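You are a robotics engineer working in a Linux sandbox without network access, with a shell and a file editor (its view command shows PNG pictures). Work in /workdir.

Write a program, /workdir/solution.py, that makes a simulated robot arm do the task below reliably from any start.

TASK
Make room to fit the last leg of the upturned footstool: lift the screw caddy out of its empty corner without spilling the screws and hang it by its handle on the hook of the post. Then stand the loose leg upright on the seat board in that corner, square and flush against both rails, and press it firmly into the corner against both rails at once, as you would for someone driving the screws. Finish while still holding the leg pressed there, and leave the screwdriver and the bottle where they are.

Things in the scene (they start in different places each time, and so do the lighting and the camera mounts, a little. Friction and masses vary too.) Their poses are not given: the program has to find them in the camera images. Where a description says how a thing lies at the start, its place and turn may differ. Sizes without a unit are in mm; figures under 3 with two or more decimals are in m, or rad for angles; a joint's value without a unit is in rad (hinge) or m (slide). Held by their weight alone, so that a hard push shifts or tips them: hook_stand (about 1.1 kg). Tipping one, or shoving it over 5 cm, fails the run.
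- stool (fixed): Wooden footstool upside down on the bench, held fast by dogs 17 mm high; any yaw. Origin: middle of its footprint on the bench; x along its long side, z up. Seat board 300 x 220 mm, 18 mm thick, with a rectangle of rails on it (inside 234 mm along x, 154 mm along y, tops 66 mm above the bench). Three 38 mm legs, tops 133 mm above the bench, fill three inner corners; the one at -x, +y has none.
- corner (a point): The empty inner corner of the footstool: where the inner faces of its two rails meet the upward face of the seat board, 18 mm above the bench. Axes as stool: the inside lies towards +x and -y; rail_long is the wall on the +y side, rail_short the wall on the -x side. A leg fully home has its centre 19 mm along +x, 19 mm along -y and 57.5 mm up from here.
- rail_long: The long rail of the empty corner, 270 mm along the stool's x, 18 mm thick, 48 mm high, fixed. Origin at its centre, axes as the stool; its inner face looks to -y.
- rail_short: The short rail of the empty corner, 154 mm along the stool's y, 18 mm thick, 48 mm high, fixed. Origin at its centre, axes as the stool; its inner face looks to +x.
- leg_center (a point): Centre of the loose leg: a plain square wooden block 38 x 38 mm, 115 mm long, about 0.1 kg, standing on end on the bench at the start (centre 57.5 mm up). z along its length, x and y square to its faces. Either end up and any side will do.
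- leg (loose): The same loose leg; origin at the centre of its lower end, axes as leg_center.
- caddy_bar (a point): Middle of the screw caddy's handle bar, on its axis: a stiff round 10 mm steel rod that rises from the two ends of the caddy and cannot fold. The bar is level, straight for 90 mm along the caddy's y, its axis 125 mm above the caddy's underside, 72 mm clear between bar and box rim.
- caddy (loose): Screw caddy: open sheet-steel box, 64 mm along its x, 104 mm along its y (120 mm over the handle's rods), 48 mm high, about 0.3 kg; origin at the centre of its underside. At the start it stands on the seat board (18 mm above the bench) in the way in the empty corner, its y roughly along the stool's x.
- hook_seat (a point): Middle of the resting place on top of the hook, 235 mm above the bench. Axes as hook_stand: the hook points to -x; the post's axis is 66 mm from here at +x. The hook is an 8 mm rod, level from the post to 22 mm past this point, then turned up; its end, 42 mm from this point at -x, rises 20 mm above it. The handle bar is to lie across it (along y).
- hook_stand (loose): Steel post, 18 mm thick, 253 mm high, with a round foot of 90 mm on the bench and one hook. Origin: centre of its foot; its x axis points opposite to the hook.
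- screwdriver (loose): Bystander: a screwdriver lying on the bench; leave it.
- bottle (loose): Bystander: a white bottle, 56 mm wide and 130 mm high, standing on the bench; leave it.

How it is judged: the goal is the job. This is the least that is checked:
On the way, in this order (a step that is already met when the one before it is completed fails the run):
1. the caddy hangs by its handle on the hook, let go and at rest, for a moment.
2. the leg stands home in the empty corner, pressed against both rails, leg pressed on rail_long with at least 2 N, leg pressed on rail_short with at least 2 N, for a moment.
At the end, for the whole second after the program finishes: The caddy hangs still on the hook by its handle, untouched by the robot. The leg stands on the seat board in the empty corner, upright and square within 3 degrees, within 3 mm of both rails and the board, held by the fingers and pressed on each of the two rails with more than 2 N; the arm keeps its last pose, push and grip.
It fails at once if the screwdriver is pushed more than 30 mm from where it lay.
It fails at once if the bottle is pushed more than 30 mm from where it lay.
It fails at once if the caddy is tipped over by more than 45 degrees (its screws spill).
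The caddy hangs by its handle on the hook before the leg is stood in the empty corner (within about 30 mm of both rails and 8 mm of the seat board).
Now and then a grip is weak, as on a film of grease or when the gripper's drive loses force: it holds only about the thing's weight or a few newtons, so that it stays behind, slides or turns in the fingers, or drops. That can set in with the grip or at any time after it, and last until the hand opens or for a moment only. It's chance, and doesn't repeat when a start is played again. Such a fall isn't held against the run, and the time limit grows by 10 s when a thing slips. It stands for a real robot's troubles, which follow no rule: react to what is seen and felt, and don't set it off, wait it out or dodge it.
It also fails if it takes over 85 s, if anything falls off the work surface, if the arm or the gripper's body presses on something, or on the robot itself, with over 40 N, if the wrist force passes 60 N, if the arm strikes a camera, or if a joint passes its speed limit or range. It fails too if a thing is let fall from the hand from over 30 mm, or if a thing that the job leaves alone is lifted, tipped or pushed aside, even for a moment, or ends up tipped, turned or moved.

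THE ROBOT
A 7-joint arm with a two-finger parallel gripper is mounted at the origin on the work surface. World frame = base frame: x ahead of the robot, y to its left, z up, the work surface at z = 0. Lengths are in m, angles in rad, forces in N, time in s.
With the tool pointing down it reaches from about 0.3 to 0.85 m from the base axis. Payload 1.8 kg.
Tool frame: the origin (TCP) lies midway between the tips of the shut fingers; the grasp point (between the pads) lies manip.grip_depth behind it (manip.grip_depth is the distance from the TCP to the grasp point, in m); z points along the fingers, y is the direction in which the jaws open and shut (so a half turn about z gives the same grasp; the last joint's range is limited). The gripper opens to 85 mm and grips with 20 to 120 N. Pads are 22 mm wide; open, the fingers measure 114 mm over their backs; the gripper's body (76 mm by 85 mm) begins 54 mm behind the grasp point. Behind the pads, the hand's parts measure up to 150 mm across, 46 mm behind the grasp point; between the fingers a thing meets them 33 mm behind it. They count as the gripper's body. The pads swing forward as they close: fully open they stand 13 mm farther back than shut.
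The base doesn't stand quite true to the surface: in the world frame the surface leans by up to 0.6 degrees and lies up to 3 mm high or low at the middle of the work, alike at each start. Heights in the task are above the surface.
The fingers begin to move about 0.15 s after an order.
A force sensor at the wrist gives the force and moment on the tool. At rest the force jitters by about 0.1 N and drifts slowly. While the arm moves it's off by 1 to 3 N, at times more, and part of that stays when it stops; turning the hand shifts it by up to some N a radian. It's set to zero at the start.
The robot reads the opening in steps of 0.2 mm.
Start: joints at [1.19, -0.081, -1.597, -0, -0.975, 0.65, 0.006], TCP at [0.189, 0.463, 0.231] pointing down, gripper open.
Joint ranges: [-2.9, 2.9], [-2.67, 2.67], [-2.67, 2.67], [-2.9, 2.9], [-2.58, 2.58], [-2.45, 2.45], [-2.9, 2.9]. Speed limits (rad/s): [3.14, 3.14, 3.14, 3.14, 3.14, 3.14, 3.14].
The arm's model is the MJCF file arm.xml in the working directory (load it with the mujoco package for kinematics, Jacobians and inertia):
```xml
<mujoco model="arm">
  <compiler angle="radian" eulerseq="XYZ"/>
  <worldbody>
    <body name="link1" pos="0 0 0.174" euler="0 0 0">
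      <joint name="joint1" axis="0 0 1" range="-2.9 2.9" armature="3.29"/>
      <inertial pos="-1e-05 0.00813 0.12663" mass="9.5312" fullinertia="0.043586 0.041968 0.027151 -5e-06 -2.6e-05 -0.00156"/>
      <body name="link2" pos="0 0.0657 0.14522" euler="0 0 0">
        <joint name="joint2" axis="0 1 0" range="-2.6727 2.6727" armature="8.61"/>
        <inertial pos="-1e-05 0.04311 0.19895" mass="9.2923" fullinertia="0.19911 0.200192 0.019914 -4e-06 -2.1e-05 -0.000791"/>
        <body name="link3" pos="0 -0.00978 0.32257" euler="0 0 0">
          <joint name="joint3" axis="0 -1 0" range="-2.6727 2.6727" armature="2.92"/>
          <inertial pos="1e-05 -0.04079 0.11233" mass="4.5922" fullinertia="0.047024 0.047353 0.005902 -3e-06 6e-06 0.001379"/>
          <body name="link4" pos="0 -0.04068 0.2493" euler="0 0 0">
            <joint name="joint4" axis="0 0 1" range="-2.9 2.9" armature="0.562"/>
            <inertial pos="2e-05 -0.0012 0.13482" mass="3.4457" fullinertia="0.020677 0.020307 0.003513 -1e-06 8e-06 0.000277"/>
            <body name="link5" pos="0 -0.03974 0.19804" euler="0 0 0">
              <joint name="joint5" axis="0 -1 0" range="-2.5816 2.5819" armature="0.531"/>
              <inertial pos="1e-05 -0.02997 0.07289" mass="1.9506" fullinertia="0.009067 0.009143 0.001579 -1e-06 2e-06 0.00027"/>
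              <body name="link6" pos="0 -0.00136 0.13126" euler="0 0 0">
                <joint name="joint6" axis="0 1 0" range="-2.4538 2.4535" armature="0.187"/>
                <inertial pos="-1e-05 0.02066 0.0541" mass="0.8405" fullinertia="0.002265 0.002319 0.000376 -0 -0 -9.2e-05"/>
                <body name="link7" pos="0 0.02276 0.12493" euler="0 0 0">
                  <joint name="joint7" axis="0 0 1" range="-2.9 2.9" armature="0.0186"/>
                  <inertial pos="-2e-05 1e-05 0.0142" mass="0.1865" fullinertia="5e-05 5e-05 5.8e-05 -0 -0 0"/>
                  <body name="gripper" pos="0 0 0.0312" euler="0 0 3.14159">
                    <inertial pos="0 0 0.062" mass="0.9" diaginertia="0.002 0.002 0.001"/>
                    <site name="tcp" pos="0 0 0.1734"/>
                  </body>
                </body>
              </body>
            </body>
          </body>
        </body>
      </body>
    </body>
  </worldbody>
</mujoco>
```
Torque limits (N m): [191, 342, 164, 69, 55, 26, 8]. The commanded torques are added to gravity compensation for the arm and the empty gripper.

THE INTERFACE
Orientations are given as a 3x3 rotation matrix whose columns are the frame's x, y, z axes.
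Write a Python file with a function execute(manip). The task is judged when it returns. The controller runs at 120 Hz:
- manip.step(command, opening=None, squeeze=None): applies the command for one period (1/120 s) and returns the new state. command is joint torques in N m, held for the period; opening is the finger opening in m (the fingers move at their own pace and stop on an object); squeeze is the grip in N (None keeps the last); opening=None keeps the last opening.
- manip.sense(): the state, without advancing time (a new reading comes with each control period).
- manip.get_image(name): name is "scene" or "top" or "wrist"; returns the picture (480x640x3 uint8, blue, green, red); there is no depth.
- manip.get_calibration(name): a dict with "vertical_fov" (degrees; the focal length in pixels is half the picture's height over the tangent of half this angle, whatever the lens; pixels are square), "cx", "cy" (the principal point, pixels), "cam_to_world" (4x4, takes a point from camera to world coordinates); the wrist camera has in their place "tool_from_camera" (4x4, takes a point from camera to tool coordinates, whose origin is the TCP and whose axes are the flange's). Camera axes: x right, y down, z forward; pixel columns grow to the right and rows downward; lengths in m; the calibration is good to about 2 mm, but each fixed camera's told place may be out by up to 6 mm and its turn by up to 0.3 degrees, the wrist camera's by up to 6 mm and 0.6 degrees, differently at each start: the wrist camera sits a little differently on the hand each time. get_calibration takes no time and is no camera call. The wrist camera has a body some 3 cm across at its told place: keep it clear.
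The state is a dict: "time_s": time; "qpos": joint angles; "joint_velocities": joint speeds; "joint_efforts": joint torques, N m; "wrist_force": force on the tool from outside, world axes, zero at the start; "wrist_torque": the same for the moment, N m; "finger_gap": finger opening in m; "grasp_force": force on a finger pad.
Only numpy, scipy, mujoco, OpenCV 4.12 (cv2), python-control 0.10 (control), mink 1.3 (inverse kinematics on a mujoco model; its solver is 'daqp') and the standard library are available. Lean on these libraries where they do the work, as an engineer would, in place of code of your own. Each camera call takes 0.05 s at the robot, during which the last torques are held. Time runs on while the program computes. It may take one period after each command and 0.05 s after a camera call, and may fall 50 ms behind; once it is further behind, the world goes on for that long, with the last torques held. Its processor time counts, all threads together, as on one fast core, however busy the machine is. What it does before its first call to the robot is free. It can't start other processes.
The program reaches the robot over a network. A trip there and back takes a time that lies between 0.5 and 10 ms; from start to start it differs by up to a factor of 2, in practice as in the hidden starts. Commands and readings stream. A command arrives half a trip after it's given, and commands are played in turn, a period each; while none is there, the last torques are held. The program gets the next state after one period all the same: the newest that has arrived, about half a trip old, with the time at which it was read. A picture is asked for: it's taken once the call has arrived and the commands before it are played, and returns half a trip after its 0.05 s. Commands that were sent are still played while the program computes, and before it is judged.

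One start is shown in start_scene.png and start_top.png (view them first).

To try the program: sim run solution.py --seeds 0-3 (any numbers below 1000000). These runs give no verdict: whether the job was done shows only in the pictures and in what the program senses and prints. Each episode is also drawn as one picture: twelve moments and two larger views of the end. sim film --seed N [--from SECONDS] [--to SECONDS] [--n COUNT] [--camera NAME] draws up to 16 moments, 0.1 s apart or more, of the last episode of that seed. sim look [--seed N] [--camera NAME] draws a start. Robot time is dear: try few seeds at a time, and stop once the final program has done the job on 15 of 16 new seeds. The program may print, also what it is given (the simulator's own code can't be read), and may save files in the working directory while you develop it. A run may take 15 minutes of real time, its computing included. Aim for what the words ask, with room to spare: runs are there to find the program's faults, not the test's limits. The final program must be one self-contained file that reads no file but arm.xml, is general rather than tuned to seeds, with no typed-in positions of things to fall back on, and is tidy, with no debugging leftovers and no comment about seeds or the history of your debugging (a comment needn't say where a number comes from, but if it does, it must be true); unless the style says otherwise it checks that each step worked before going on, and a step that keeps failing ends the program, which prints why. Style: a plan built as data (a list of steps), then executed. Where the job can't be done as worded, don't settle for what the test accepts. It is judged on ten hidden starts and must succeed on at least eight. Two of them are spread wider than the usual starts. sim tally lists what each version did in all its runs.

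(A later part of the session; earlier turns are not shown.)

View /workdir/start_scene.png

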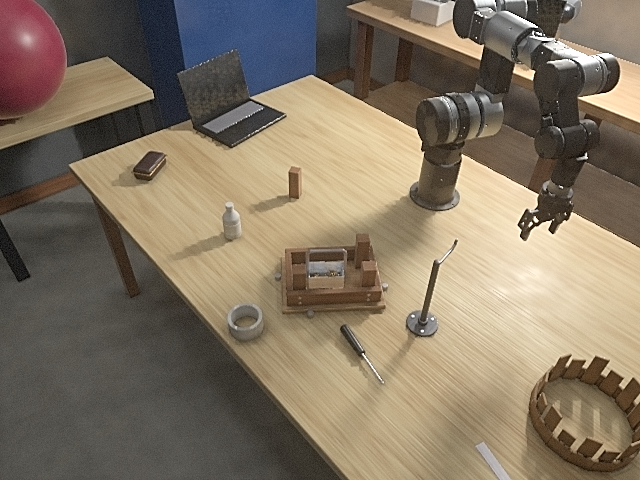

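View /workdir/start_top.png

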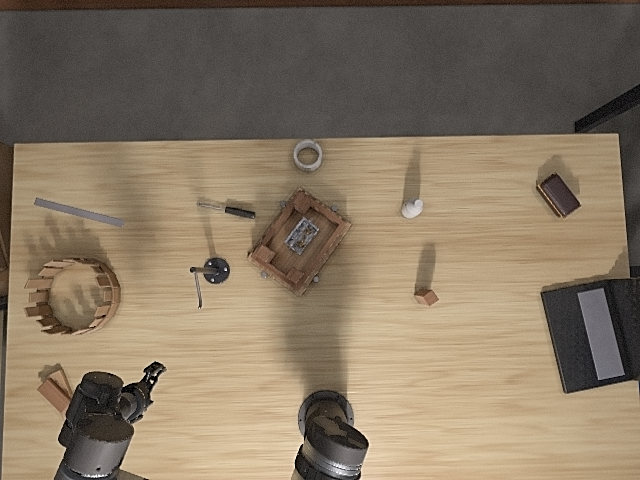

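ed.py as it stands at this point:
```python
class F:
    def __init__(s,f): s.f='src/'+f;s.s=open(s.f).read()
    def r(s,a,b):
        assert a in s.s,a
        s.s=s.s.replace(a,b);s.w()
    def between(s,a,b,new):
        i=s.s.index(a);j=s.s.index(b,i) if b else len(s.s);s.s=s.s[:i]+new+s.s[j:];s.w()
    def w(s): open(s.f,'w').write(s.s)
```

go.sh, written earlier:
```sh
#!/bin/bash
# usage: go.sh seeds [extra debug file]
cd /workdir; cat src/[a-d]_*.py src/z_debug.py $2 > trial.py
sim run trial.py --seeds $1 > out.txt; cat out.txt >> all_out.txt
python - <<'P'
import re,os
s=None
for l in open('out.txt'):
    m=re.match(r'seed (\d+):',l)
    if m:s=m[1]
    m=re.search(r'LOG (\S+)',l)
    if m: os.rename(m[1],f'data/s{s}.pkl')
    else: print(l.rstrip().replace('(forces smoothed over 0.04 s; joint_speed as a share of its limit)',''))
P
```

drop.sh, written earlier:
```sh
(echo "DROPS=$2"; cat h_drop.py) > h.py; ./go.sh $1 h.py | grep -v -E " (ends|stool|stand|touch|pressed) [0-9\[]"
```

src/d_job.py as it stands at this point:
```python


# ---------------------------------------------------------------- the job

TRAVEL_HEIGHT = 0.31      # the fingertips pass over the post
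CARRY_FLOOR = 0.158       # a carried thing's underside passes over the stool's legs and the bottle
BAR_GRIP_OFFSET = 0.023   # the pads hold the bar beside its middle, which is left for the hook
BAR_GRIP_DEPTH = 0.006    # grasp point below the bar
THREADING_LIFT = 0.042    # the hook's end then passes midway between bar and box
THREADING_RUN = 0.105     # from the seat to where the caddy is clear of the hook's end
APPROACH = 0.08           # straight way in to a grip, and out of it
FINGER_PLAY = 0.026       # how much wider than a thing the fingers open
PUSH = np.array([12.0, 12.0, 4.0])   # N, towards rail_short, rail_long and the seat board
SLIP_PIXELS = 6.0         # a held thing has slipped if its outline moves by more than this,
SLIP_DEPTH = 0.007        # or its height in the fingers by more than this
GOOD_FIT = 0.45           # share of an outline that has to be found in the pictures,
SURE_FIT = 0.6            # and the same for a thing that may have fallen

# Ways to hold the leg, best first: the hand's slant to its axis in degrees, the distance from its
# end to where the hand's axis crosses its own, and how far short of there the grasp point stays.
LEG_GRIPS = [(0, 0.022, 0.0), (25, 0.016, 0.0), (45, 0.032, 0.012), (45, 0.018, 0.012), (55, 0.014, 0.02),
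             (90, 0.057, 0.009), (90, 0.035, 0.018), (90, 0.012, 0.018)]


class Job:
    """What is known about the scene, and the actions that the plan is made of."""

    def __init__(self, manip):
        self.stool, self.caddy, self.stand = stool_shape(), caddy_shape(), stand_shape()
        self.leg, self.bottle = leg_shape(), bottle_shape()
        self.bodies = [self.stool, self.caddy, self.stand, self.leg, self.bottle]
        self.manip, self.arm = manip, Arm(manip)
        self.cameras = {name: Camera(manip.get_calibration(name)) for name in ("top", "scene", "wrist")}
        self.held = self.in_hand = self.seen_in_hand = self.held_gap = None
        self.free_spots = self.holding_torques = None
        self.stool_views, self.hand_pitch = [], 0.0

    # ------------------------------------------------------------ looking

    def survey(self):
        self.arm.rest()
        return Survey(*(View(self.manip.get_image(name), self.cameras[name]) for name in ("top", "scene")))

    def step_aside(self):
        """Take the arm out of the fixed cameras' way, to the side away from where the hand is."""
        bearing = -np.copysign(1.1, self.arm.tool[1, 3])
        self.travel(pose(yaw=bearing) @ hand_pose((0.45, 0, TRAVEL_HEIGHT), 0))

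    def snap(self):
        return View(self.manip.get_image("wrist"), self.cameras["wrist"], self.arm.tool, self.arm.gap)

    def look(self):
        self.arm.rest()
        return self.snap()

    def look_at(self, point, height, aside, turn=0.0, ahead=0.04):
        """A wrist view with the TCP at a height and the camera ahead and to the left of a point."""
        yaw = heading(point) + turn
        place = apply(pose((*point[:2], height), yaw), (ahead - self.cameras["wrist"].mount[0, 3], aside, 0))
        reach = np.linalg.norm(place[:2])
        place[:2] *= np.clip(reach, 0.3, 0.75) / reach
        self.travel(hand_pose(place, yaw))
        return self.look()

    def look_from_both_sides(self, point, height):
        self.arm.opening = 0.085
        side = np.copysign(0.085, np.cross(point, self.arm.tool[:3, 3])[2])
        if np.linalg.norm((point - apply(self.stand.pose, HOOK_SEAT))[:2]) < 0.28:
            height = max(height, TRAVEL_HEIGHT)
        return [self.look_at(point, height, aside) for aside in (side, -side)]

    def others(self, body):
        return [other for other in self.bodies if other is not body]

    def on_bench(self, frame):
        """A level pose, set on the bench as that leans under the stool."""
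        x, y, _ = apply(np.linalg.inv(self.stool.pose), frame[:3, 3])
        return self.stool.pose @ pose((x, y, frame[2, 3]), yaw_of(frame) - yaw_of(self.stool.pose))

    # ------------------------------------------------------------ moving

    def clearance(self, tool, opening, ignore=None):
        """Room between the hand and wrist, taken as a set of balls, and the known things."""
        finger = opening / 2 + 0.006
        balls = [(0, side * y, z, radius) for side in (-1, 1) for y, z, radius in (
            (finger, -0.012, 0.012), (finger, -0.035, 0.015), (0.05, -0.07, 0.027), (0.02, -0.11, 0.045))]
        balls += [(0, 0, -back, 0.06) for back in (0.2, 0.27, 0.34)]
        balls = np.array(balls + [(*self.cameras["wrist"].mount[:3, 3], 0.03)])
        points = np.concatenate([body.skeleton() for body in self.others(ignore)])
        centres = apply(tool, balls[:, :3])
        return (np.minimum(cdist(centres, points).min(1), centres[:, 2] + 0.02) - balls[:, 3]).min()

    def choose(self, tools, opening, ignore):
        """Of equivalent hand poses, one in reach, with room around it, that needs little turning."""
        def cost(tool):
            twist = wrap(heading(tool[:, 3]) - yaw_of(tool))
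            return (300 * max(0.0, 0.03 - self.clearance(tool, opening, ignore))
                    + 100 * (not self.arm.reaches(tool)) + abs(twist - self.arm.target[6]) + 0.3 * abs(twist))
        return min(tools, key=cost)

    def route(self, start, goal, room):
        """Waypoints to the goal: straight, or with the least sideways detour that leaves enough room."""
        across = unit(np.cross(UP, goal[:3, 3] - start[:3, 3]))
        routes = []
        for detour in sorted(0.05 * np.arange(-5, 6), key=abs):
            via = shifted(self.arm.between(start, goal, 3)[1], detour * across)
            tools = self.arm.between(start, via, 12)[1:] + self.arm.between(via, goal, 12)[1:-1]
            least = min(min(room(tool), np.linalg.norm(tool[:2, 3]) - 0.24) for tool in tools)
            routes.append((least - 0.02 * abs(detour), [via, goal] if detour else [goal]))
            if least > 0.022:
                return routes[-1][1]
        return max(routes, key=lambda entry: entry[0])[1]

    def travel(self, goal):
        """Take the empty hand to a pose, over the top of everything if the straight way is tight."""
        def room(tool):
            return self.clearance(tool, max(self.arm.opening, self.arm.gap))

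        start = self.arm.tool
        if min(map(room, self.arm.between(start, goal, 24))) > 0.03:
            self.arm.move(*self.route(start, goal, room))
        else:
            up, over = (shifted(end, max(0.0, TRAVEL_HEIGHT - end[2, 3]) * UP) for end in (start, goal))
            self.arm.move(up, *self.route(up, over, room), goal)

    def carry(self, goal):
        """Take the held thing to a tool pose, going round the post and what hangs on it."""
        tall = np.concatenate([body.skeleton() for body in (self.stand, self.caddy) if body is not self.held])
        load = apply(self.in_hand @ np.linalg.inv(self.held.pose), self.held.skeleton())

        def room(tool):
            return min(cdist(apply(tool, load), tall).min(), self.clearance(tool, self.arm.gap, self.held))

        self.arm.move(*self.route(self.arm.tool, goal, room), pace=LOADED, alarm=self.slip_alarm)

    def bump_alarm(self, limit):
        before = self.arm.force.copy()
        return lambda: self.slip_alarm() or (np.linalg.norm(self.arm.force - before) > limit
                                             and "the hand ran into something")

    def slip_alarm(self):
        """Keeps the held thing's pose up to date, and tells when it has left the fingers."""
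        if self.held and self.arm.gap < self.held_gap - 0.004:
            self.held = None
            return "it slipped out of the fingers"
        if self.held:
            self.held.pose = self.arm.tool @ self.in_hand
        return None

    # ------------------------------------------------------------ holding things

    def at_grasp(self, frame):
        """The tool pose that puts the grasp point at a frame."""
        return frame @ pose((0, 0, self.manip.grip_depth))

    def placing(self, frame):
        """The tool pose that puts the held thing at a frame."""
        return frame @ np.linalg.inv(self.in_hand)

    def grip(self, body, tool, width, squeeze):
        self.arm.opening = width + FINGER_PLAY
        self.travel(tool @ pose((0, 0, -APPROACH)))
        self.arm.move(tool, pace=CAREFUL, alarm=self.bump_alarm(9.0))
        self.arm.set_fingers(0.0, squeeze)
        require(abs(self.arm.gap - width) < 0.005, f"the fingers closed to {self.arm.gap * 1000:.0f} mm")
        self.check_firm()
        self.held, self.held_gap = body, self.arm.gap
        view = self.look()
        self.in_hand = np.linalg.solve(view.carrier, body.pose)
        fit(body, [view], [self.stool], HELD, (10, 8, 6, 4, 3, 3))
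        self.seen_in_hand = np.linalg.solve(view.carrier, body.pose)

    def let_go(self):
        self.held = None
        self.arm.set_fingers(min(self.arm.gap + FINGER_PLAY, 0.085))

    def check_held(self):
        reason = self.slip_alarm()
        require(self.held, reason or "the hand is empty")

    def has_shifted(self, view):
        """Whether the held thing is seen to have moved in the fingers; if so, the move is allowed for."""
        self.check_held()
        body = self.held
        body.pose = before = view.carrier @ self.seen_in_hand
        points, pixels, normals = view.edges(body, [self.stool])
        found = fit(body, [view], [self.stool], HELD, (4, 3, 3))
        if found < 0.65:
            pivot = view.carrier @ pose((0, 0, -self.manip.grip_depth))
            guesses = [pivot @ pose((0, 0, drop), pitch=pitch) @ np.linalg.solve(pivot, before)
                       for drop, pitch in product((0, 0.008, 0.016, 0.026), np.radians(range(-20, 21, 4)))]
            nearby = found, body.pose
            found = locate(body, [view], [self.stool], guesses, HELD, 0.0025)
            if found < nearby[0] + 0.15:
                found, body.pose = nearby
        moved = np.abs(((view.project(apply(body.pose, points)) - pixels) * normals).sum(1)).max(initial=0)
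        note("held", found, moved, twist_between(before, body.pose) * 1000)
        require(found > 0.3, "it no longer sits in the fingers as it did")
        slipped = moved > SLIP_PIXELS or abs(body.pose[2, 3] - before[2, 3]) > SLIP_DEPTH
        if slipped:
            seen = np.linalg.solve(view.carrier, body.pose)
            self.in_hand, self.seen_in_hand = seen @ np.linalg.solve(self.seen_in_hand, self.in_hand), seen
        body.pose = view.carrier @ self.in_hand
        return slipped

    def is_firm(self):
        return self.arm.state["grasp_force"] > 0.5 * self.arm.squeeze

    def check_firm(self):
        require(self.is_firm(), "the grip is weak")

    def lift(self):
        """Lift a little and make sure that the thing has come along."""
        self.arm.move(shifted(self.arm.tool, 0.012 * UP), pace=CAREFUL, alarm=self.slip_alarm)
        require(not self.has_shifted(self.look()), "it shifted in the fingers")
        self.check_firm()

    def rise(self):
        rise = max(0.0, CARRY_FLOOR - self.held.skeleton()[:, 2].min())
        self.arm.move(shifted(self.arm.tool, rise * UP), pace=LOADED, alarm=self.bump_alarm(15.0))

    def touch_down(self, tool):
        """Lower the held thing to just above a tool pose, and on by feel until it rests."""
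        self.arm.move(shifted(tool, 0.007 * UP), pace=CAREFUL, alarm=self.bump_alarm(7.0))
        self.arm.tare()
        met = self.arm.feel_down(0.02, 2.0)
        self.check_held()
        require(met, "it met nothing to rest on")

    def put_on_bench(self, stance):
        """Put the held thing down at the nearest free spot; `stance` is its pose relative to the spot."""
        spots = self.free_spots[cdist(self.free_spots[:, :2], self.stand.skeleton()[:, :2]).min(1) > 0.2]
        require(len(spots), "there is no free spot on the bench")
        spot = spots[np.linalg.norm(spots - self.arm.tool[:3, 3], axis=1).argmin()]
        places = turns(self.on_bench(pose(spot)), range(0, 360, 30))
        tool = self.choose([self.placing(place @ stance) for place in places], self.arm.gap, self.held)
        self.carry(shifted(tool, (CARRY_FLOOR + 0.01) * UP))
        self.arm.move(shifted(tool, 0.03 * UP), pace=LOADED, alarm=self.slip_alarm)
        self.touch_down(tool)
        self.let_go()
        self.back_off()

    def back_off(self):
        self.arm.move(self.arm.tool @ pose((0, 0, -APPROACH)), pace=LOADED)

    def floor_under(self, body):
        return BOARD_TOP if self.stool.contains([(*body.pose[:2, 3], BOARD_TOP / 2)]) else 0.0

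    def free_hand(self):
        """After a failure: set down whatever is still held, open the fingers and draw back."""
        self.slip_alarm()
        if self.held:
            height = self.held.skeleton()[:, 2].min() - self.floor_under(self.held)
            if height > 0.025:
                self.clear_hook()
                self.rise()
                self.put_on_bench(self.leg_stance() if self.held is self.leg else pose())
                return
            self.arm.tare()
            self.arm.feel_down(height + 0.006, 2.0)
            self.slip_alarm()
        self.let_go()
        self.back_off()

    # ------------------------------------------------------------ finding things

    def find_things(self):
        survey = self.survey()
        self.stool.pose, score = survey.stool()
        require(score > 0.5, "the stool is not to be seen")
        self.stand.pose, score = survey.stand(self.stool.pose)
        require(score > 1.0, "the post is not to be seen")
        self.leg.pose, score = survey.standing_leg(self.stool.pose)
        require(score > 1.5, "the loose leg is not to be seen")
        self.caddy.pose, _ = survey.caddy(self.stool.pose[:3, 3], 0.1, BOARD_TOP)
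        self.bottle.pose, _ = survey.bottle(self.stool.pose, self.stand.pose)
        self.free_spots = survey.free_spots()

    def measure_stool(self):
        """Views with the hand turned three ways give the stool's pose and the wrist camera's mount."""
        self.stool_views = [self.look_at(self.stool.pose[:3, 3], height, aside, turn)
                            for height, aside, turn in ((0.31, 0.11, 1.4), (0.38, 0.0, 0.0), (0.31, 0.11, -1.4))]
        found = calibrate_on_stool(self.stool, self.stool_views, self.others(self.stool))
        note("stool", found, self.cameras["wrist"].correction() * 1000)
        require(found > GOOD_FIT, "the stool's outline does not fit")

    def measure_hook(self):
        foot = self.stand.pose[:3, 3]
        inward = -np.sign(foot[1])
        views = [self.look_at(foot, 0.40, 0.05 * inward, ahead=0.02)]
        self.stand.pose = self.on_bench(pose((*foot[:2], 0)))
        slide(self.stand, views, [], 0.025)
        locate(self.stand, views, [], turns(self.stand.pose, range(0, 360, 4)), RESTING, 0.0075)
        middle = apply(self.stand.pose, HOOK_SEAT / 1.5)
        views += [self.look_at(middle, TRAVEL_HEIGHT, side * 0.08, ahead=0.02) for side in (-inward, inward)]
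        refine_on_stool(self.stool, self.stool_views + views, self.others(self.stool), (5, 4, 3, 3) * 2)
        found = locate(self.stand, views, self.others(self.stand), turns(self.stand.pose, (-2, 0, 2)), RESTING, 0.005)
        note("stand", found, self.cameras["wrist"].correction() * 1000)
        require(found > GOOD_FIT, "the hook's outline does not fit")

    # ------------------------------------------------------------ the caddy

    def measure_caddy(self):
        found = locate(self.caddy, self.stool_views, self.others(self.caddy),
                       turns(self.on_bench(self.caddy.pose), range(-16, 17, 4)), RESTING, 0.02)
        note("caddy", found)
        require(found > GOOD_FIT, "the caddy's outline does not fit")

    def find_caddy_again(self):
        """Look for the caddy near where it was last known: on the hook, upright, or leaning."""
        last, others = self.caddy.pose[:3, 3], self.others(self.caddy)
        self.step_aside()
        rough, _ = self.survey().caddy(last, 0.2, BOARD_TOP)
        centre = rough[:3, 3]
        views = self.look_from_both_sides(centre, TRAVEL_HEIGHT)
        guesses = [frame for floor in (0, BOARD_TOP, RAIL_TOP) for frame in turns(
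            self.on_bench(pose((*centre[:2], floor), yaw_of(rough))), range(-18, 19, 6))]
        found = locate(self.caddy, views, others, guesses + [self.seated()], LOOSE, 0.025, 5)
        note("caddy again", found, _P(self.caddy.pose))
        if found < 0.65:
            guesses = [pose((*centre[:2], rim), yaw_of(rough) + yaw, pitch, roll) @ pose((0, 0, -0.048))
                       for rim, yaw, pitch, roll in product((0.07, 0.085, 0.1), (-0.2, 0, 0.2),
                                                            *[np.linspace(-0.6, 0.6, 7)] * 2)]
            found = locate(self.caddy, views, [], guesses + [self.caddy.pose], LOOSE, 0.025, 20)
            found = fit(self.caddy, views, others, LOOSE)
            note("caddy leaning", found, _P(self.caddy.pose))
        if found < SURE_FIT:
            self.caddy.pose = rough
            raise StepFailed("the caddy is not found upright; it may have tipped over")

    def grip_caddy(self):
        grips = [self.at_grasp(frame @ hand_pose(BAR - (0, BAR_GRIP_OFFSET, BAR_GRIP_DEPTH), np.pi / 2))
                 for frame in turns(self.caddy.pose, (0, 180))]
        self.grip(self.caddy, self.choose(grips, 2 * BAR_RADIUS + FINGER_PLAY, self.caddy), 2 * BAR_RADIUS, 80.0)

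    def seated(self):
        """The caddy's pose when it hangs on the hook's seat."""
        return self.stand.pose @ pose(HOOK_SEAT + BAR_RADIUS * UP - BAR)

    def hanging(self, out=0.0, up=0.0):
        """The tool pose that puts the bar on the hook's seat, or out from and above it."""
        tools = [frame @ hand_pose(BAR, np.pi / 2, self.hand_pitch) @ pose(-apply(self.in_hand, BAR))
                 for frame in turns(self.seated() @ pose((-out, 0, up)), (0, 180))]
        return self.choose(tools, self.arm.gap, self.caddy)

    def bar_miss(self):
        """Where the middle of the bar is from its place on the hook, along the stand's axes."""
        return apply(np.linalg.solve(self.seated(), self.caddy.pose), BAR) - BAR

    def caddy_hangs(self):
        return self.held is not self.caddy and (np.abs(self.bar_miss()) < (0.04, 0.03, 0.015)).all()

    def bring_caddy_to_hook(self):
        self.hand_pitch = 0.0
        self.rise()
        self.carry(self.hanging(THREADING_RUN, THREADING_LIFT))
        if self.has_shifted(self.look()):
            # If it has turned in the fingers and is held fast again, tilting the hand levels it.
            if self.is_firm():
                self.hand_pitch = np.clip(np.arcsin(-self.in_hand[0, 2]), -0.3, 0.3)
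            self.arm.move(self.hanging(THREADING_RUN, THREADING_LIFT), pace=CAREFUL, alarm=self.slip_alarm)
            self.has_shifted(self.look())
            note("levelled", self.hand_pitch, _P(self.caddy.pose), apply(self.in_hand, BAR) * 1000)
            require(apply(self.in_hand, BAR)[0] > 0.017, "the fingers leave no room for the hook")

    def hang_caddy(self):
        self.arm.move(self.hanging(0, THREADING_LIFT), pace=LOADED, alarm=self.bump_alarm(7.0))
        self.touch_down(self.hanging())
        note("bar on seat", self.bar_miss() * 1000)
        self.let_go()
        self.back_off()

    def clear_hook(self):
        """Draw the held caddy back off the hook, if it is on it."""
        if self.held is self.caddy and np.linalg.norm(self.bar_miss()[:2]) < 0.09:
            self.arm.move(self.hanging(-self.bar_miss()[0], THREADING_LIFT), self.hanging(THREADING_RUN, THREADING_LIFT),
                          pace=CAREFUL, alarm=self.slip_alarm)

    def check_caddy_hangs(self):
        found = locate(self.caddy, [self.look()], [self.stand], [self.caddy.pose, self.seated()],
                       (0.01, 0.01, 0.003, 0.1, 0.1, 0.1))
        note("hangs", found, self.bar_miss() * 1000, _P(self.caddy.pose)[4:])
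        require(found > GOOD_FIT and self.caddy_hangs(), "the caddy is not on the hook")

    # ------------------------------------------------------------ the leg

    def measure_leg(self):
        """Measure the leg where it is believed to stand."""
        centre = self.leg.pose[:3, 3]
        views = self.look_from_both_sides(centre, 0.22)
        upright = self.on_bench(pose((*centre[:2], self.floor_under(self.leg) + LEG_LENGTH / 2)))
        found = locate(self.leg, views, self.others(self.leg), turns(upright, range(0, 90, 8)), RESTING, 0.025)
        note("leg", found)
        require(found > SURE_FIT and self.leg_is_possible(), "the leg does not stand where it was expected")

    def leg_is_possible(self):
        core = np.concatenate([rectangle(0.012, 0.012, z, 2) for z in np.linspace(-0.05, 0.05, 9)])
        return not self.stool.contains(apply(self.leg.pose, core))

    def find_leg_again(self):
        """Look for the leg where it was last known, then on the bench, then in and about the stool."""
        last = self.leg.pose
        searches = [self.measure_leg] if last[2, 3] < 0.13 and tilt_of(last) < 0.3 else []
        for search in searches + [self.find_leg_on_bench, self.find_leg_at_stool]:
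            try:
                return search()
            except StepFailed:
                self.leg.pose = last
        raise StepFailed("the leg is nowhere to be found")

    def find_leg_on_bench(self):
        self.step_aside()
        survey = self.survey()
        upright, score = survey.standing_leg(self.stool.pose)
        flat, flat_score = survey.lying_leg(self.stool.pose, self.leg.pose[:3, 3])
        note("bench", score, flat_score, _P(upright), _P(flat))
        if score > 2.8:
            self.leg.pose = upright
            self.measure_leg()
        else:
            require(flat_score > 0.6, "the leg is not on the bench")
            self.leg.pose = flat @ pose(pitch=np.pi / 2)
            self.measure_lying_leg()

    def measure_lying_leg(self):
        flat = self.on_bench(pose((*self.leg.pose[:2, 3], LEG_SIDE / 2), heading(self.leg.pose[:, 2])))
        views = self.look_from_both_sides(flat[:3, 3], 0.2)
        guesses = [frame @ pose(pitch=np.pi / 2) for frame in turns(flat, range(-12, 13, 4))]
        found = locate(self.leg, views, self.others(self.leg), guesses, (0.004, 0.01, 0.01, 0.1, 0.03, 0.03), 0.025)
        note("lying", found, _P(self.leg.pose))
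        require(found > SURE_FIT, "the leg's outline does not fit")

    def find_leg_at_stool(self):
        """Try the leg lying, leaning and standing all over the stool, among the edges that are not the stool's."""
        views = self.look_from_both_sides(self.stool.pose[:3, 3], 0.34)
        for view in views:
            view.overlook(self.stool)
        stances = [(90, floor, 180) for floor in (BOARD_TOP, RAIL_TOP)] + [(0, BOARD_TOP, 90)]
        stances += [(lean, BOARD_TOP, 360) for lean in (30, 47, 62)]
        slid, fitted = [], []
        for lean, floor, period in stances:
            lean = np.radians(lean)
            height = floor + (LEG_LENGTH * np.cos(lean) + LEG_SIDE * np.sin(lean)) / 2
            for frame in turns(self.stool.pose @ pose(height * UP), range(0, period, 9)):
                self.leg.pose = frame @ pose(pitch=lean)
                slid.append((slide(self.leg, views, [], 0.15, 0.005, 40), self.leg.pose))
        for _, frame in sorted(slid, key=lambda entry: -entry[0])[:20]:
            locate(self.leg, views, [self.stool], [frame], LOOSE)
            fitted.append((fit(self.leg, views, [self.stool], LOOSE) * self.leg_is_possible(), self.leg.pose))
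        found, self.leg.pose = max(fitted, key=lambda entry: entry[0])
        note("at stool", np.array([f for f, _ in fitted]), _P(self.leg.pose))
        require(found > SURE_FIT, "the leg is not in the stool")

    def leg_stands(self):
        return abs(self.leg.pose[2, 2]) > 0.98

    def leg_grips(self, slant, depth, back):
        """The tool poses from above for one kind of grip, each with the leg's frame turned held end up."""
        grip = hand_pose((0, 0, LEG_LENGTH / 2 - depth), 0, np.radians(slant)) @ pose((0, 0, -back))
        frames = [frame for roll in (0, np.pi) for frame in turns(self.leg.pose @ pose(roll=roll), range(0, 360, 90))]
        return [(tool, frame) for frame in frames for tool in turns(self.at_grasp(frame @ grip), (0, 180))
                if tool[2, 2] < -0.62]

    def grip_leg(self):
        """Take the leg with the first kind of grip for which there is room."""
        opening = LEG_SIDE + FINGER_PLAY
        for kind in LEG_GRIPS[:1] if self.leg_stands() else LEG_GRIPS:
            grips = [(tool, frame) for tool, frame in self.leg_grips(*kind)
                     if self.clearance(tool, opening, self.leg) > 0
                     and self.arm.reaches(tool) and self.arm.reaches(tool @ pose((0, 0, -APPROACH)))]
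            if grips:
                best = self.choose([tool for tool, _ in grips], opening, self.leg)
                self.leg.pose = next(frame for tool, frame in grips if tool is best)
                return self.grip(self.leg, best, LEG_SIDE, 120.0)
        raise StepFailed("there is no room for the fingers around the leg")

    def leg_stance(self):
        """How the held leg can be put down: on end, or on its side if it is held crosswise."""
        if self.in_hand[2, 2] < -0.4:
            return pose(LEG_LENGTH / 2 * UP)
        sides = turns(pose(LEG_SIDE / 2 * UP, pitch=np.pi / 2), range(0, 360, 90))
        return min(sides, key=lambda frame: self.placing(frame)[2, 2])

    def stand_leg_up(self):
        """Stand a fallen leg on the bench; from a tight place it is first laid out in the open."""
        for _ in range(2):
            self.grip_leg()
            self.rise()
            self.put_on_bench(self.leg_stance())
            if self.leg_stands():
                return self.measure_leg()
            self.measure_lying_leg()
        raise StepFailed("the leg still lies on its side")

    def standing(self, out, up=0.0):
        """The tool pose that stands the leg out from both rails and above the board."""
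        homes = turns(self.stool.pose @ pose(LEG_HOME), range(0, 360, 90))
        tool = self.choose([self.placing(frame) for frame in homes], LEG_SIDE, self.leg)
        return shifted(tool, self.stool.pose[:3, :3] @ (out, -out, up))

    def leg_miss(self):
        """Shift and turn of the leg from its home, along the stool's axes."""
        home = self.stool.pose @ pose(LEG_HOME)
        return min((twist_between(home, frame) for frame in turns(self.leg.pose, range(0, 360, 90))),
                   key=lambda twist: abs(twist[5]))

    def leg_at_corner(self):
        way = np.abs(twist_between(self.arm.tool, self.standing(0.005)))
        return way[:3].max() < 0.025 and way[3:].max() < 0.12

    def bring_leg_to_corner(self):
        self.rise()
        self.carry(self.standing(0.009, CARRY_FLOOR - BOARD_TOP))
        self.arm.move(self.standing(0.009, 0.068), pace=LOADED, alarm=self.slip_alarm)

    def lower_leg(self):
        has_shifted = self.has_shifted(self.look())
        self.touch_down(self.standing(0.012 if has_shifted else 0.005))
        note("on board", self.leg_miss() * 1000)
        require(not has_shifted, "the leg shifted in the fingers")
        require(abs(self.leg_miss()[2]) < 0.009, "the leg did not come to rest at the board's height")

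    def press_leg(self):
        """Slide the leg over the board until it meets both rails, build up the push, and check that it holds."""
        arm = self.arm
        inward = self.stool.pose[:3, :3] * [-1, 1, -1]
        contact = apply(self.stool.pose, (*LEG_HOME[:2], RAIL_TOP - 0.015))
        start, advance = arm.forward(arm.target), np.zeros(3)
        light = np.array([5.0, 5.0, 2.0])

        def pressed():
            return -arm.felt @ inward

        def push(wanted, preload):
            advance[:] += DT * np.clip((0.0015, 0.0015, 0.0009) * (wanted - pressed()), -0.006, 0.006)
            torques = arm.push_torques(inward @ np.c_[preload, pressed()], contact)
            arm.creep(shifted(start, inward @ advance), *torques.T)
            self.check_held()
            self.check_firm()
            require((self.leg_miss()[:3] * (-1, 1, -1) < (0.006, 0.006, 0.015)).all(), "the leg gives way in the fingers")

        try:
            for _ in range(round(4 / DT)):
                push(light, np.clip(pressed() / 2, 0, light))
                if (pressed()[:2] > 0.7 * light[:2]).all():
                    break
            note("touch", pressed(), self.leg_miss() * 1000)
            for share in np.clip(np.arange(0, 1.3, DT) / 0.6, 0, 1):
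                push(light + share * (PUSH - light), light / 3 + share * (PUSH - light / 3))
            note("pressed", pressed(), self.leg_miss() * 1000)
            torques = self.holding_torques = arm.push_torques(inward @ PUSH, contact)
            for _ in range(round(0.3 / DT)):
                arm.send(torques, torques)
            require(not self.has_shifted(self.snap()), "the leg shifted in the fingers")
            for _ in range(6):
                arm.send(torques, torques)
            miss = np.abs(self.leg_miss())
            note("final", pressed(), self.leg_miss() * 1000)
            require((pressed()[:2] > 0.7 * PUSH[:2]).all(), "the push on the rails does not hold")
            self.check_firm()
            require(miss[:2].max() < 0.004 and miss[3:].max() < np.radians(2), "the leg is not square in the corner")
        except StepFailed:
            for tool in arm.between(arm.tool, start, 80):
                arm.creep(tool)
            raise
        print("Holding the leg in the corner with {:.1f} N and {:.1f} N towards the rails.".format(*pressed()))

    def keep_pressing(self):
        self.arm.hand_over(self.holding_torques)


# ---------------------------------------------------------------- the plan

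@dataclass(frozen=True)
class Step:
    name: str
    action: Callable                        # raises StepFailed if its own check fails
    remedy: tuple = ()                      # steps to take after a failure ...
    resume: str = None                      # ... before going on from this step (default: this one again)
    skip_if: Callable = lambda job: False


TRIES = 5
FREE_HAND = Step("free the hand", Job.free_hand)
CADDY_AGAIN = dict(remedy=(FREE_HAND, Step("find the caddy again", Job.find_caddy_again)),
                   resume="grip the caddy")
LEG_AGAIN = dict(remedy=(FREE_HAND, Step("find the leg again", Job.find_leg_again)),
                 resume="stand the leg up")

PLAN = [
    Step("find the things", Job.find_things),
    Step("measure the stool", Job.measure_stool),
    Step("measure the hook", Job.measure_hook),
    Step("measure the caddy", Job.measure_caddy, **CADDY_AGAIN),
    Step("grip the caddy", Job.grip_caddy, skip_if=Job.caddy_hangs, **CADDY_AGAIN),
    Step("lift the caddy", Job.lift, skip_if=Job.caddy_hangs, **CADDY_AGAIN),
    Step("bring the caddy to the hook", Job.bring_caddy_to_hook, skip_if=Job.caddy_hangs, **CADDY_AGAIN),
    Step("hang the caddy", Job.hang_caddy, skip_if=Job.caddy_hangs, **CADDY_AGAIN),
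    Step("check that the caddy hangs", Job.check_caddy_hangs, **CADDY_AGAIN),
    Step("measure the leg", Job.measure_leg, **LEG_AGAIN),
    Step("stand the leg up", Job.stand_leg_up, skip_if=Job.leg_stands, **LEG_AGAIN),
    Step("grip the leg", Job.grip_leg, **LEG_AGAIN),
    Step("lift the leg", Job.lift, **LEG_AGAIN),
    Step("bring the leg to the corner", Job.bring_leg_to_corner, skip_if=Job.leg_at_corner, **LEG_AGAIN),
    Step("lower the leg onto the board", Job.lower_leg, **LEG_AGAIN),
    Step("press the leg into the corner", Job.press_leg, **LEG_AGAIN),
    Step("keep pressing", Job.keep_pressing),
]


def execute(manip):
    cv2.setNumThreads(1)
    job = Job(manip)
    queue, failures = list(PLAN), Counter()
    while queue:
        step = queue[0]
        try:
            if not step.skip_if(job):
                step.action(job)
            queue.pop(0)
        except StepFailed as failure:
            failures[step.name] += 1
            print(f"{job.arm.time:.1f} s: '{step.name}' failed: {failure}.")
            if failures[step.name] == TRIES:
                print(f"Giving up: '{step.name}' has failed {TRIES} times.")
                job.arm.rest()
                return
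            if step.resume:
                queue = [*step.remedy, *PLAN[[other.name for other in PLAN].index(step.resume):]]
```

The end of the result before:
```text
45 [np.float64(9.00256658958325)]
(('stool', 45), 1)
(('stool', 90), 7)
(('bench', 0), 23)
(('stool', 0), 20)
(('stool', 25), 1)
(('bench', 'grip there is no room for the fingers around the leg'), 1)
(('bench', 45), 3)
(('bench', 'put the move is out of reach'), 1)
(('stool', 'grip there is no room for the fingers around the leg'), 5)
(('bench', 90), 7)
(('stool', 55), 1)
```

```bash
cd /workdir; sed '/^xml=/,$d' t9.py > t10.py; cat >> t10.py <<'E'
q0=J.arm.target
for xy in ((.35,-.3),(.5,-.42),(.3,-.05),(.7,.15),(.6,-.5)):
  out=[]
  for yaw in range(0,180,20):
    J.leg.pose=pose((*xy,.019),np.radians(yaw),np.pi/2);J.held=None;J.arm.target=J.arm.state['qpos']=q0;st='grip'
    try:
        J.grip_leg();r=round(np.degrees(np.arccos(-J.in_hand[2,2].clip(-1,1))));qa=J.arm.target.round(1);st='put';J.rise();J.put_on_bench(J.leg_stance());qb=J.arm.target.round(1);st='after';J.travel(hand_pose((*J.leg.pose[:2,3],.22),0))
        if xy[0]==.35:print(qa,qb)
    except StepFailed as e:r=st+':'+str(e)[-12:]
    out.append(r)
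  print(xy,out)
E
python t10.py
```

```text
[-0.4  0.8 -1.2 -0.3 -0.9  1.  -0.4] [-1.7 -0.5 -2.3  0.8 -1.2  0.2 -1.9]
[-1.5  0.1 -2.1  0.8 -1.   0.3 -2.2] [ 0.   0.1 -1.9 -0.6 -1.1  0.5 -0.9]
[-1.4  0.4 -1.8  0.7 -1.   0.5 -2.3] [ 0.   0.1 -1.9 -0.6 -1.1  0.5 -0.9]
[-1.3  0.5 -1.6  0.5 -1.   0.7  0.7] [ 0.1 -0.4 -2.3 -0.8 -1.2  0.2  1.9]
[-1.1  0.7 -1.3  0.4 -0.9  0.8  0.6] [ 0.1 -0.4 -2.3 -0.8 -1.1  0.2  1.9]
[-1.   0.8 -1.2  0.3 -0.9  1.   0.4] [ 0.1 -0.4 -2.3 -0.8 -1.1  0.2  1.9]
[-0.8  0.9 -1.1  0.2 -0.9  1.1  0.2] [ 0.2 -0.4 -2.3 -0.8 -1.2  0.3  2. ]
[-0.7  0.9 -1.  -0.  -0.9  1.1 -0. ] [-1.7 -0.5 -2.3  0.8 -1.2  0.2 -1.9]
[-0.6  0.9 -1.1 -0.2 -0.9  1.1 -0.2] [-1.7 -0.5 -2.3  0.8 -1.2  0.2 -1.9]
(0.35, -0.3) [45, 45, 45, 45, 45, 45, 45, 45, 45]
(0.5, -0.42) [45, 45, 45, 45, 45, 45, 'put:out of reach', 'put:out of reach', 'put:out of reach']
(0.3, -0.05) [90, 45, 45, 45, 45, 45, 45, 45, 90]
(0.7, 0.15) [90, 55, 45, 45, 45, 45, 45, 55, 90]
(0.6, -0.5) [45, 45, 45, 90, 90, 45, 'put:out of reach', 'put:out of reach', 45]
```

```bash
cd /workdir; python - <<'E'
from ed import F
f=F('c_arm.py')
f.r('''    def reaches(self''','''    @staticmethod
    def slack(frame):
        """How far the hand and the wrist are from coming too near the base, or too far from it."""
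        radii = np.linalg.norm(apply(frame, [(0, 0, 0), (0, 0, -0.33)])[:, :2], axis=1)
        return min(radii.min() - 0.24, 0.84 - radii[1])

    def reaches(self''')
f.r("return (np.abs(twist_between(frame, self.forward(joints))).max() < 0.001","return (self.slack(frame) > 0 and np.abs(twist_between(frame, self.forward(joints))).max() < 0.001")
f=F('d_job.py')
f.r("np.linalg.norm(tool[:2, 3]) - 0.24","self.arm.slack(tool)")
f.r('''                    + 100 * (not self.arm.reaches(tool)) + abs''','''                    + 100 * (not self.arm.reaches(tool)) + 30 * max(0.0, 0.15 - self.arm.slack(tool))
                    + abs''')
f.r("self.arm.reaches(tool @ pose((0, 0, -APPROACH)))","self.arm.reaches(shifted(tool, CARRY_FLOOR * UP))")
E
python t10.py | tail -5; python t9.py; ./drop.sh 16 "{'bring the leg to the corner':1.75}";  ./drop.sh 11 "{'bring the leg to the corner':1.7}"
```

```text
(0.35, -0.3) [45, 45, 45, 45, 45, 45, 45, 45, 45]
(0.5, -0.42) [45, 45, 45, 45, 45, 45, 55, 45, 55]
(0.3, -0.05) [90, 45, 45, 45, 45, 45, 45, 45, 90]
(0.7, 0.15) [90, 55, 45, 45, 45, 45, 45, 55, 90]
(0.6, -0.5) [45, 45, 45, 90, 90, 45, 55, 45, 45]
45 [np.float64(9.537990701010942)]
(('stool', 45), 1)
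(('stool', 90), 7)
(('bench', 0), 23)
(('stool', 0), 20)
(('stool', 25), 1)
(('bench', 'grip there is no room for the fingers around the leg'), 2)
(('bench', 45), 3)
(('stool', 'grip there is no room for the fingers around the leg'), 5)
(('bench', 90), 7)
(('stool', 55), 1)
seed 16: ran (67.31 s, 3.89 s of it while the program computed)
  peaks : {'wrist_N': 19.09, 'joint_speed': 0.74}
  printed:
       10.16 caddy 0.671
       14.56 held 0.808 1.058 [ 0.01  0.63 -0.35  3.37 -0.25 -0.25]
       17.46 held 0.786 0.936 [-0.11  0.07 -1.11 -6.54 -0.76  0.92]
       20.27 bar on seat [-0.71  0.41  1.87]
       21.77 hangs 0.852 [-0.4  -0.15 -8.89] [-0.6  1.1]
       24.58 leg 0.927
       28.35 held 0.896 0.25 [-0.1  -0.02 -0.43  0.23 -1.71  2.45]
    30.9 s: 'bring the leg to the corner' failed: it slipped out of the fingers.
       53.51 leg 0.927
       57.26 held 0.877 0.25 [-0.11 -0.05 -0.28  0.44 -0.38  3.84]
       60.72 held 0.77 1.537 [-0.07 -0.06 -1.52  7.19 -5.8   4.74]
       63.05 on board [ 5.31 -5.69 -0.09 -1.28 -0.24  1.52]
       65.82 held 0.791 2.137 [-1.36 -0.62  0.   -7.42 25.65  1.4 ]
       65.93 final [12.37 12.32  3.26] [-0.65  0.26 -0.01 -2.57 -1.99 -2.58]
    Holding the leg in the corner with 12.4 N and 12.3 N towards the rails.
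    WEAK/LOST [30.28 30.59] 0.1
seed 16 drawn, picture: /workdir/pics/film_43_16.png
1 run
seed 11: ran (85.18 s, 1.19 s of it while the program computed)
  peaks : {'wrist_N': 20.59, 'joint_speed': 0.74}
  printed:
       10.23 caddy 0.794
       14.60 held 0.803 1.099 [ 0.01  0.51 -0.1   0.91  0.35 -1.17]
       18.19 held 0.862 1.833 [ 0.08  0.31 -0.72 -9.65  0.04  2.52]
       21.18 bar on seat [-0.5  -0.78  0.46]
       22.68 hangs 0.767 [ 0.94  0.21 -1.68] [1.2 0.4]
       26.08 leg 0.822
       29.68 held 0.901 0.251 [ 0.04 -0.06 -0.05 -0.12  0.01 -4.42]
    32.4 s: 'bring the leg to the corner' failed: it slipped out of the fingers.
       35.82 bench 2.412 0.969 [ 670.  -208.    57.5    0.     0.     0. ] [ 652. -238.   19.   30.    0.    0.]
       39.13 lying 0.916 [ 655.1 -240.5   16.9   56.    88.5   24. ]
       53.67 lying 0.888 [ 527.8 -328.6   16.9  115.6   87.7   56.3]
       70.78 leg 0.827
       74.42 held 0.901 0.145 [-0.03  0.03 -0.11  0.35 -0.36 -2.72]
       77.95 held 0.884 0.421 [-0.09  0.08 -0.07 -2.25  0.75 -7.08]
       80.45 on board [ 5.45 -5.18 -1.46  0.25 -1.36 -4.93]
       83.74 held 0.689 1.102 [ 0.01 -0.22 -0.76 -8.05 -6.32 11.12]
       83.86 final [12.75 12.4   3.55] [-0.72 -0.05 -1.22 -3.9  -5.45  1.24]
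    Holding the leg in the corner with 12.7 N and 12.4 N towards the rails.
    WEAK/LOST [31.56 31.88] 0.1
seed 11 drawn, picture: /workdir/pics/film_44_11.png
1 run
```

```bash
cd /workdir; cp $(sim film --seed 11 --from 39 --to 69 --n 16 | awk '{print $2}') m.png
```

View /workdir/m.png

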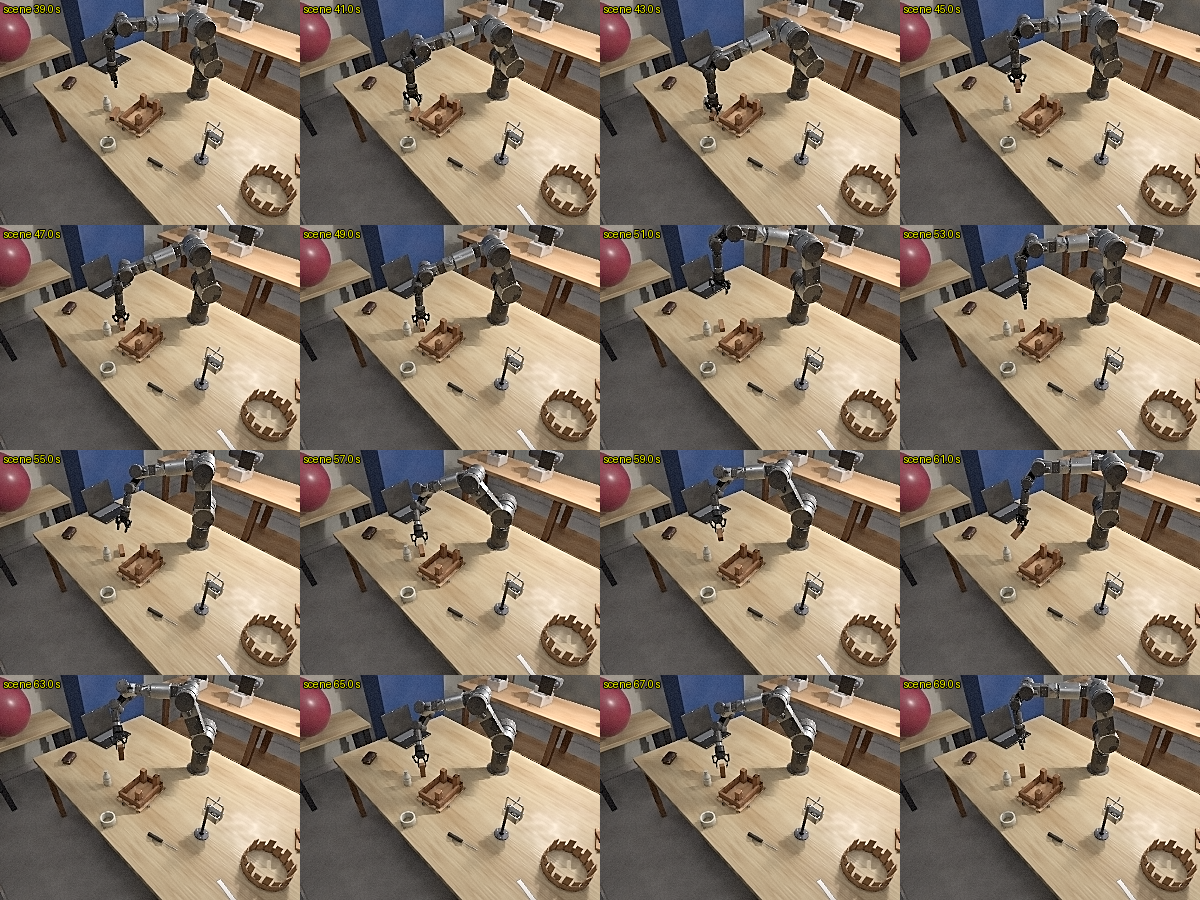

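```bash
cd /workdir; python - <<'E'
from ed import F
f=F('d_job.py')
f.r("(0.04, 0.03, 0.015)","(0.04, 0.03, 0.025)")
f.r('''        self.touch_down(self.hanging())
''','''        try:
            self.touch_down(self.hanging())
        except StepFailed:
            # In a weak grip the bar can come to rest on the hook without that being felt.
            if not (self.held and self.has_shifted(self.look()) and np.abs(self.bar_miss()).max() < 0.01):
                raise
''')
f.r("pace=LOADED, alarm=self.bump_alarm(15.0))\n","pace=LOADED, alarm=self.bump_alarm(15.0))\n        self.check_firm()\n")
f.r("self.held, self.held_gap = body, self.arm.gap","self.held, self.held_gap, self.gripped_at = body, self.arm.gap, tool")
f.r("self.held_gap = None","self.held_gap = self.gripped_at = None")
f.r('''        if self.held:
            height = self.held.skeleton()[:, 2].min() - self.floor_under(self.held)
''','''        if self.held:
            height = self.held.skeleton()[:, 2].min() - self.floor_under(self.held)
            if height > 0.025 and np.linalg.norm((self.arm.tool - self.gripped_at)[:2, 3]) < 0.005:
                height = 0.012
                self.arm.move(shifted(self.gripped_at, height * UP), pace=CAREFUL, alarm=self.bump_alarm(7.0))
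''')
f.r('''    def measure_stool(''','''    def raise_hand(self):
        self.arm.move(hand_pose((*self.arm.tool[:2, 3], TRAVEL_HEIGHT), yaw_of(self.arm.tool)))

    def measure_stool(''')
f.r('''    Step("measure the stool"''','''    Step("raise the hand", Job.raise_hand),\n    Step("measure the stool"''')
E
sed '/^xml=/,$d' t9.py > t11.py; cat >> t11.py <<'E'
import glob
note=lambda *a:0
for f in sorted(glob.glob('data/s*.pkl')):
    E=pickle.load(open(f,'rb'));S=Survey(*[View(i,Camera(E['cal'][n])) for n,i,s in E['ims'][:2]]);o=[]
    def best(g,sc,h=0.):
        k=sc.argmax();far=np.linalg.norm(g[:,:2]-g[k,:2],axis=1)>.06;o.append('%.1f/%.1f'%(sc[k],sc[far].max(initial=0)));return Survey.best(g,sc,h)
    S.best=best;a=S.stool()[0];b=S.stand(a)[0];S.standing_leg(a);S.bottle(a,b);print(f,*o)
worst=[9,'']
def move(*w,pace=BRISK,alarm=lambda:None):
    s=J.arm.trajectory(w,pace)
    for t in s.x[::2]:
        J.arm.state['qpos']=s(t);J.slip_alarm();c=J.clearance(J.arm.tool,J.arm.gap,tgt)
        if J.held and st!='hang' and st!='lower' and J.held.pose[2,3]>.15: c=min(c,cdist(J.held.skeleton(),np.concatenate([b.skeleton() for b in J.others(J.held)])).min())
        if c<worst[0] and st!='hang':worst[:]=round(c,3),st
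    J.arm.target=J.arm.state['qpos']=s(s.x[-1]);T[0]+=s.x[-1];J.slip_alarm()
def grip(b,t,w,sq):
    J.arm.opening=J.arm.state['finger_gap']=w+.026;J.travel(t@pose((0,0,-.08)));move(t);J.held=b;J.held_gap=0;J.in_hand=np.linalg.solve(t,b.pose);J.arm.state['finger_gap']=w
J.grip=grip;J.arm.move=move;J.look=lambda:0;J.has_shifted=lambda v:False;J.is_firm=lambda:True;n=0
while n<120:
    sd=rng.choice([-1,1]);U=rng.uniform
    J.stool.pose=pose((U(.42,.67),U(-.17,.17),0),U(-3.2,3.2));J.caddy.pose=J.stool.pose@pose((U(-.04,0),U(0,.02),.018),U(0,3.2))
    J.stand.pose=pose((U(.36,.7),sd*U(.18,.5),0),U(-1.1,1.1));J.leg.pose=pose((U(.35,.7),-sd*U(.18,.48),.0575),U(0,2));J.bottle.pose=pose((U(.6,.75),U(-.38,-.22),0))
    sk=[b.skeleton()[:,:2] for b in(J.stool,J.stand,J.leg,J.bottle)]
    if min(cdist(a,b).min() for i,a in enumerate(sk) for b in sk[:i])<.035 or J.floor_under(J.leg) or J.floor_under(J.stand):continue
    n+=1;J.held=None;J.arm.target=J.arm.state['qpos']=np.array([1.19,-.0755,-1.61,0,-.977,.65,0]);T[0]=0;worst[:]=9,'';J.arm.opening=J.arm.state['finger_gap']=.085;tgt=None;info=[b.pose[:2,3].round(2) for b in(J.stool,J.stand,J.leg)],round(yaw_of(J.stand.pose),1)
    try:
        st='look';J.raise_hand()
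        for a in((0.31, 0.11, 1.4), (0.38, 0.0, 0.0), (0.31, 0.11, -1.4)):J.look_at(J.stool.pose[:3,3],*a)
        J.look_at(J.stand.pose[:3,3],.4,.05,ahead=.02);J.look_at(apply(J.stand.pose,HOOK_SEAT/1.5),.31,-sd*.08,ahead=.02)
        tgt=J.caddy;st='gripc';J.grip_caddy();st='bring';J.bring_caddy_to_hook();st='hang';J.hang_caddy()
        tgt=J.leg;st='lookleg';J.look_from_both_sides(J.leg.pose[:3,3],.22);st='gripl';J.grip_leg();st='bringl';J.bring_leg_to_corner();st='lower';t0=J.arm.tool;move(J.standing(.005))
        assert abs(twist_between(t0,J.arm.tool)[5])<.1
        if worst[0]<.008:print(worst,info)
    except StepFailed as e:print(st,e,info)
E
python t11.py
cat > h2.py <<'E'
Job.is_firm=lambda s:True
_h=hack;_done=set()
def hack(k):
    for n in list(_t0):
        if k['opening']>0 and _now()>_t0[n][0]+DROPS[n][0]: DROPS[n]=(0,0,0)
    return _h(k)
E
(echo "DROPS={'hang the caddy':(1.4,20,.01005),'press the leg into the corner':(.3,20,.038)}"; cat h_drop.py h2.py) > h.py; ./go.sh 17 h.py
```

```text
data/s0.pkl 1.3/0.0 2.4/1.1 3.7/2.4 1.7/1.5
data/s1.pkl 1.5/0.0 2.7/1.3 3.7/2.5 2.0/1.5
data/s10.pkl 1.5/0.0 2.5/0.9 3.1/1.9 1.6/1.1
data/s11.pkl 1.5/0.0 3.0/0.9 3.8/2.3 1.8/1.4
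data/s12.pkl 1.7/0.0 3.4/1.2 3.7/2.4 1.9/1.6
data/s13.pkl 1.1/0.0 3.1/1.0 2.9/2.3 1.9/1.4
data/s14.pkl 1.5/0.0 2.8/1.1 3.7/2.3 1.9/1.5
data/s15.pkl 1.3/0.0 2.5/1.3 3.5/2.3 2.0/1.6
data/s16.pkl 1.4/0.0 2.4/1.0 3.6/2.2 1.9/1.4
data/s2.pkl 1.5/0.0 2.2/1.0 3.9/2.2 1.8/1.1
data/s3.pkl 1.3/0.0 2.5/1.2 3.3/2.3 1.9/1.5
data/s4.pkl 1.6/0.0 3.0/1.1 3.8/2.2 1.8/1.5
data/s5.pkl 1.3/0.0 2.5/0.9 3.6/2.3 1.9/1.4
data/s6.pkl 1.0/0.0 2.3/0.9 3.1/1.6 1.7/1.2
data/s7.pkl 1.1/0.0 2.7/1.0 3.3/1.8 1.8/1.4
data/s8.pkl 1.3/0.0 2.6/0.8 3.2/2.4 1.5/1.4
data/s9.pkl 1.4/0.0 2.5/1.0 3.4/2.3 1.8/1.5
[np.float64(0.005), 'bring'] ([array([0.66, 0.07]), array([0.46, 0.5 ]), array([ 0.53, -0.25])], np.float64(-0.9))
seed 17: ran (67.13 s, 1.25 s of it while the program computed)
  peaks : {'wrist_N': 18.86, 'joint_speed': 0.74}
  printed:
       6.11 ends [0.39 0.71]
       6.11 stool 0.782 [-1.09  3.52  4.05  1.05 -0.19 -5.31 -2.71]
       10.89 stand 0.895 [-0.43  1.72  3.58 -2.7  -2.02 -2.93 -1.95]
       10.89 caddy 0.792
       15.72 held 0.854 6.636 [ -0.09   4.44 -12.25  41.48  -0.31  -2.55]
    15.7 s: 'lift the caddy' failed: it shifted in the fingers.
       23.17 caddy again 0.848 [607.2 -84.4  19.9  16.8   0.8   0.4]
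       27.39 held 0.807 1.618 [ 0.18  0.71 -0.27  0.12 -1.99  0.11]
       30.63 held 0.845 1.644 [ 0.38  0.7  -1.47  0.99 -4.32  0.74]
       35.40 held 0.796 10.59 [ -0.43  -7.35  10.68 -78.24   4.25   6.58]
       35.40 bar on seat [-0.1   2.6  -2.57]
       36.97 hangs 0.9 [ 0.15 -0.64 -1.39] [0.2 0.1]
       40.06 leg 0.84
       43.66 held 0.892 0.194 [ 0.08 -0.01 -0.16  0.15  0.36 -0.11]
       47.42 held 0.869 1.383 [  0.09  -0.19  -0.35 -10.44   1.28   3.83]
       49.78 on board [ 5.02 -5.55 -0.42 -0.96  0.41  1.49]
       51.12 touch [3.99 3.54 2.19] [-0.73  1.51 -0.53 -0.71 -1.67 -0.75]
    53.0 s: 'press the leg into the corner' failed: the leg gives way in the fingers.
       57.14 leg 0.827
       60.92 held 0.862 0.336 [-0.13 -0.09 -0.45  0.11 -1.01  2.31]
       61.08 held 0.862 0.378 [-0.18 -0.07 -0.45  0.21 -0.35  0.66]
       62.91 on board [ 4.53 -5.22 -0.74 -0.28  1.41  0.64]
       64.09 touch [3.81 3.51 2.29] [-0.63  0.09 -0.64 -1.17 -0.66  4.44]
       65.39 pressed [12.16 12.47  4.63] [-0.84  0.51 -0.58 -1.72 -1.02  6.38]
       65.69 held 0.836 0.854 [-0.12 -0.36 -0.39 -9.43 -0.46  4.42]
       65.81 final [12.16 12.54  4.59] [-0.84  0.51 -0.58 -1.72 -1.02  6.38]
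    Holding the leg in the corner with 12.2 N and 12.5 N towards the rails.
    end 65.8 stool [590.7 -73.3   1.3 -47.6   0.3   0.3] stand [551.7 350.2   4.8   9.2   0.2   0.4]
    WEAK/LOST [15.04 16.57 32.22 35.48 50.26 53.57] 4.3
seed 17 drawn, picture: /workdir/pics/film_45_17.png
1 run
```

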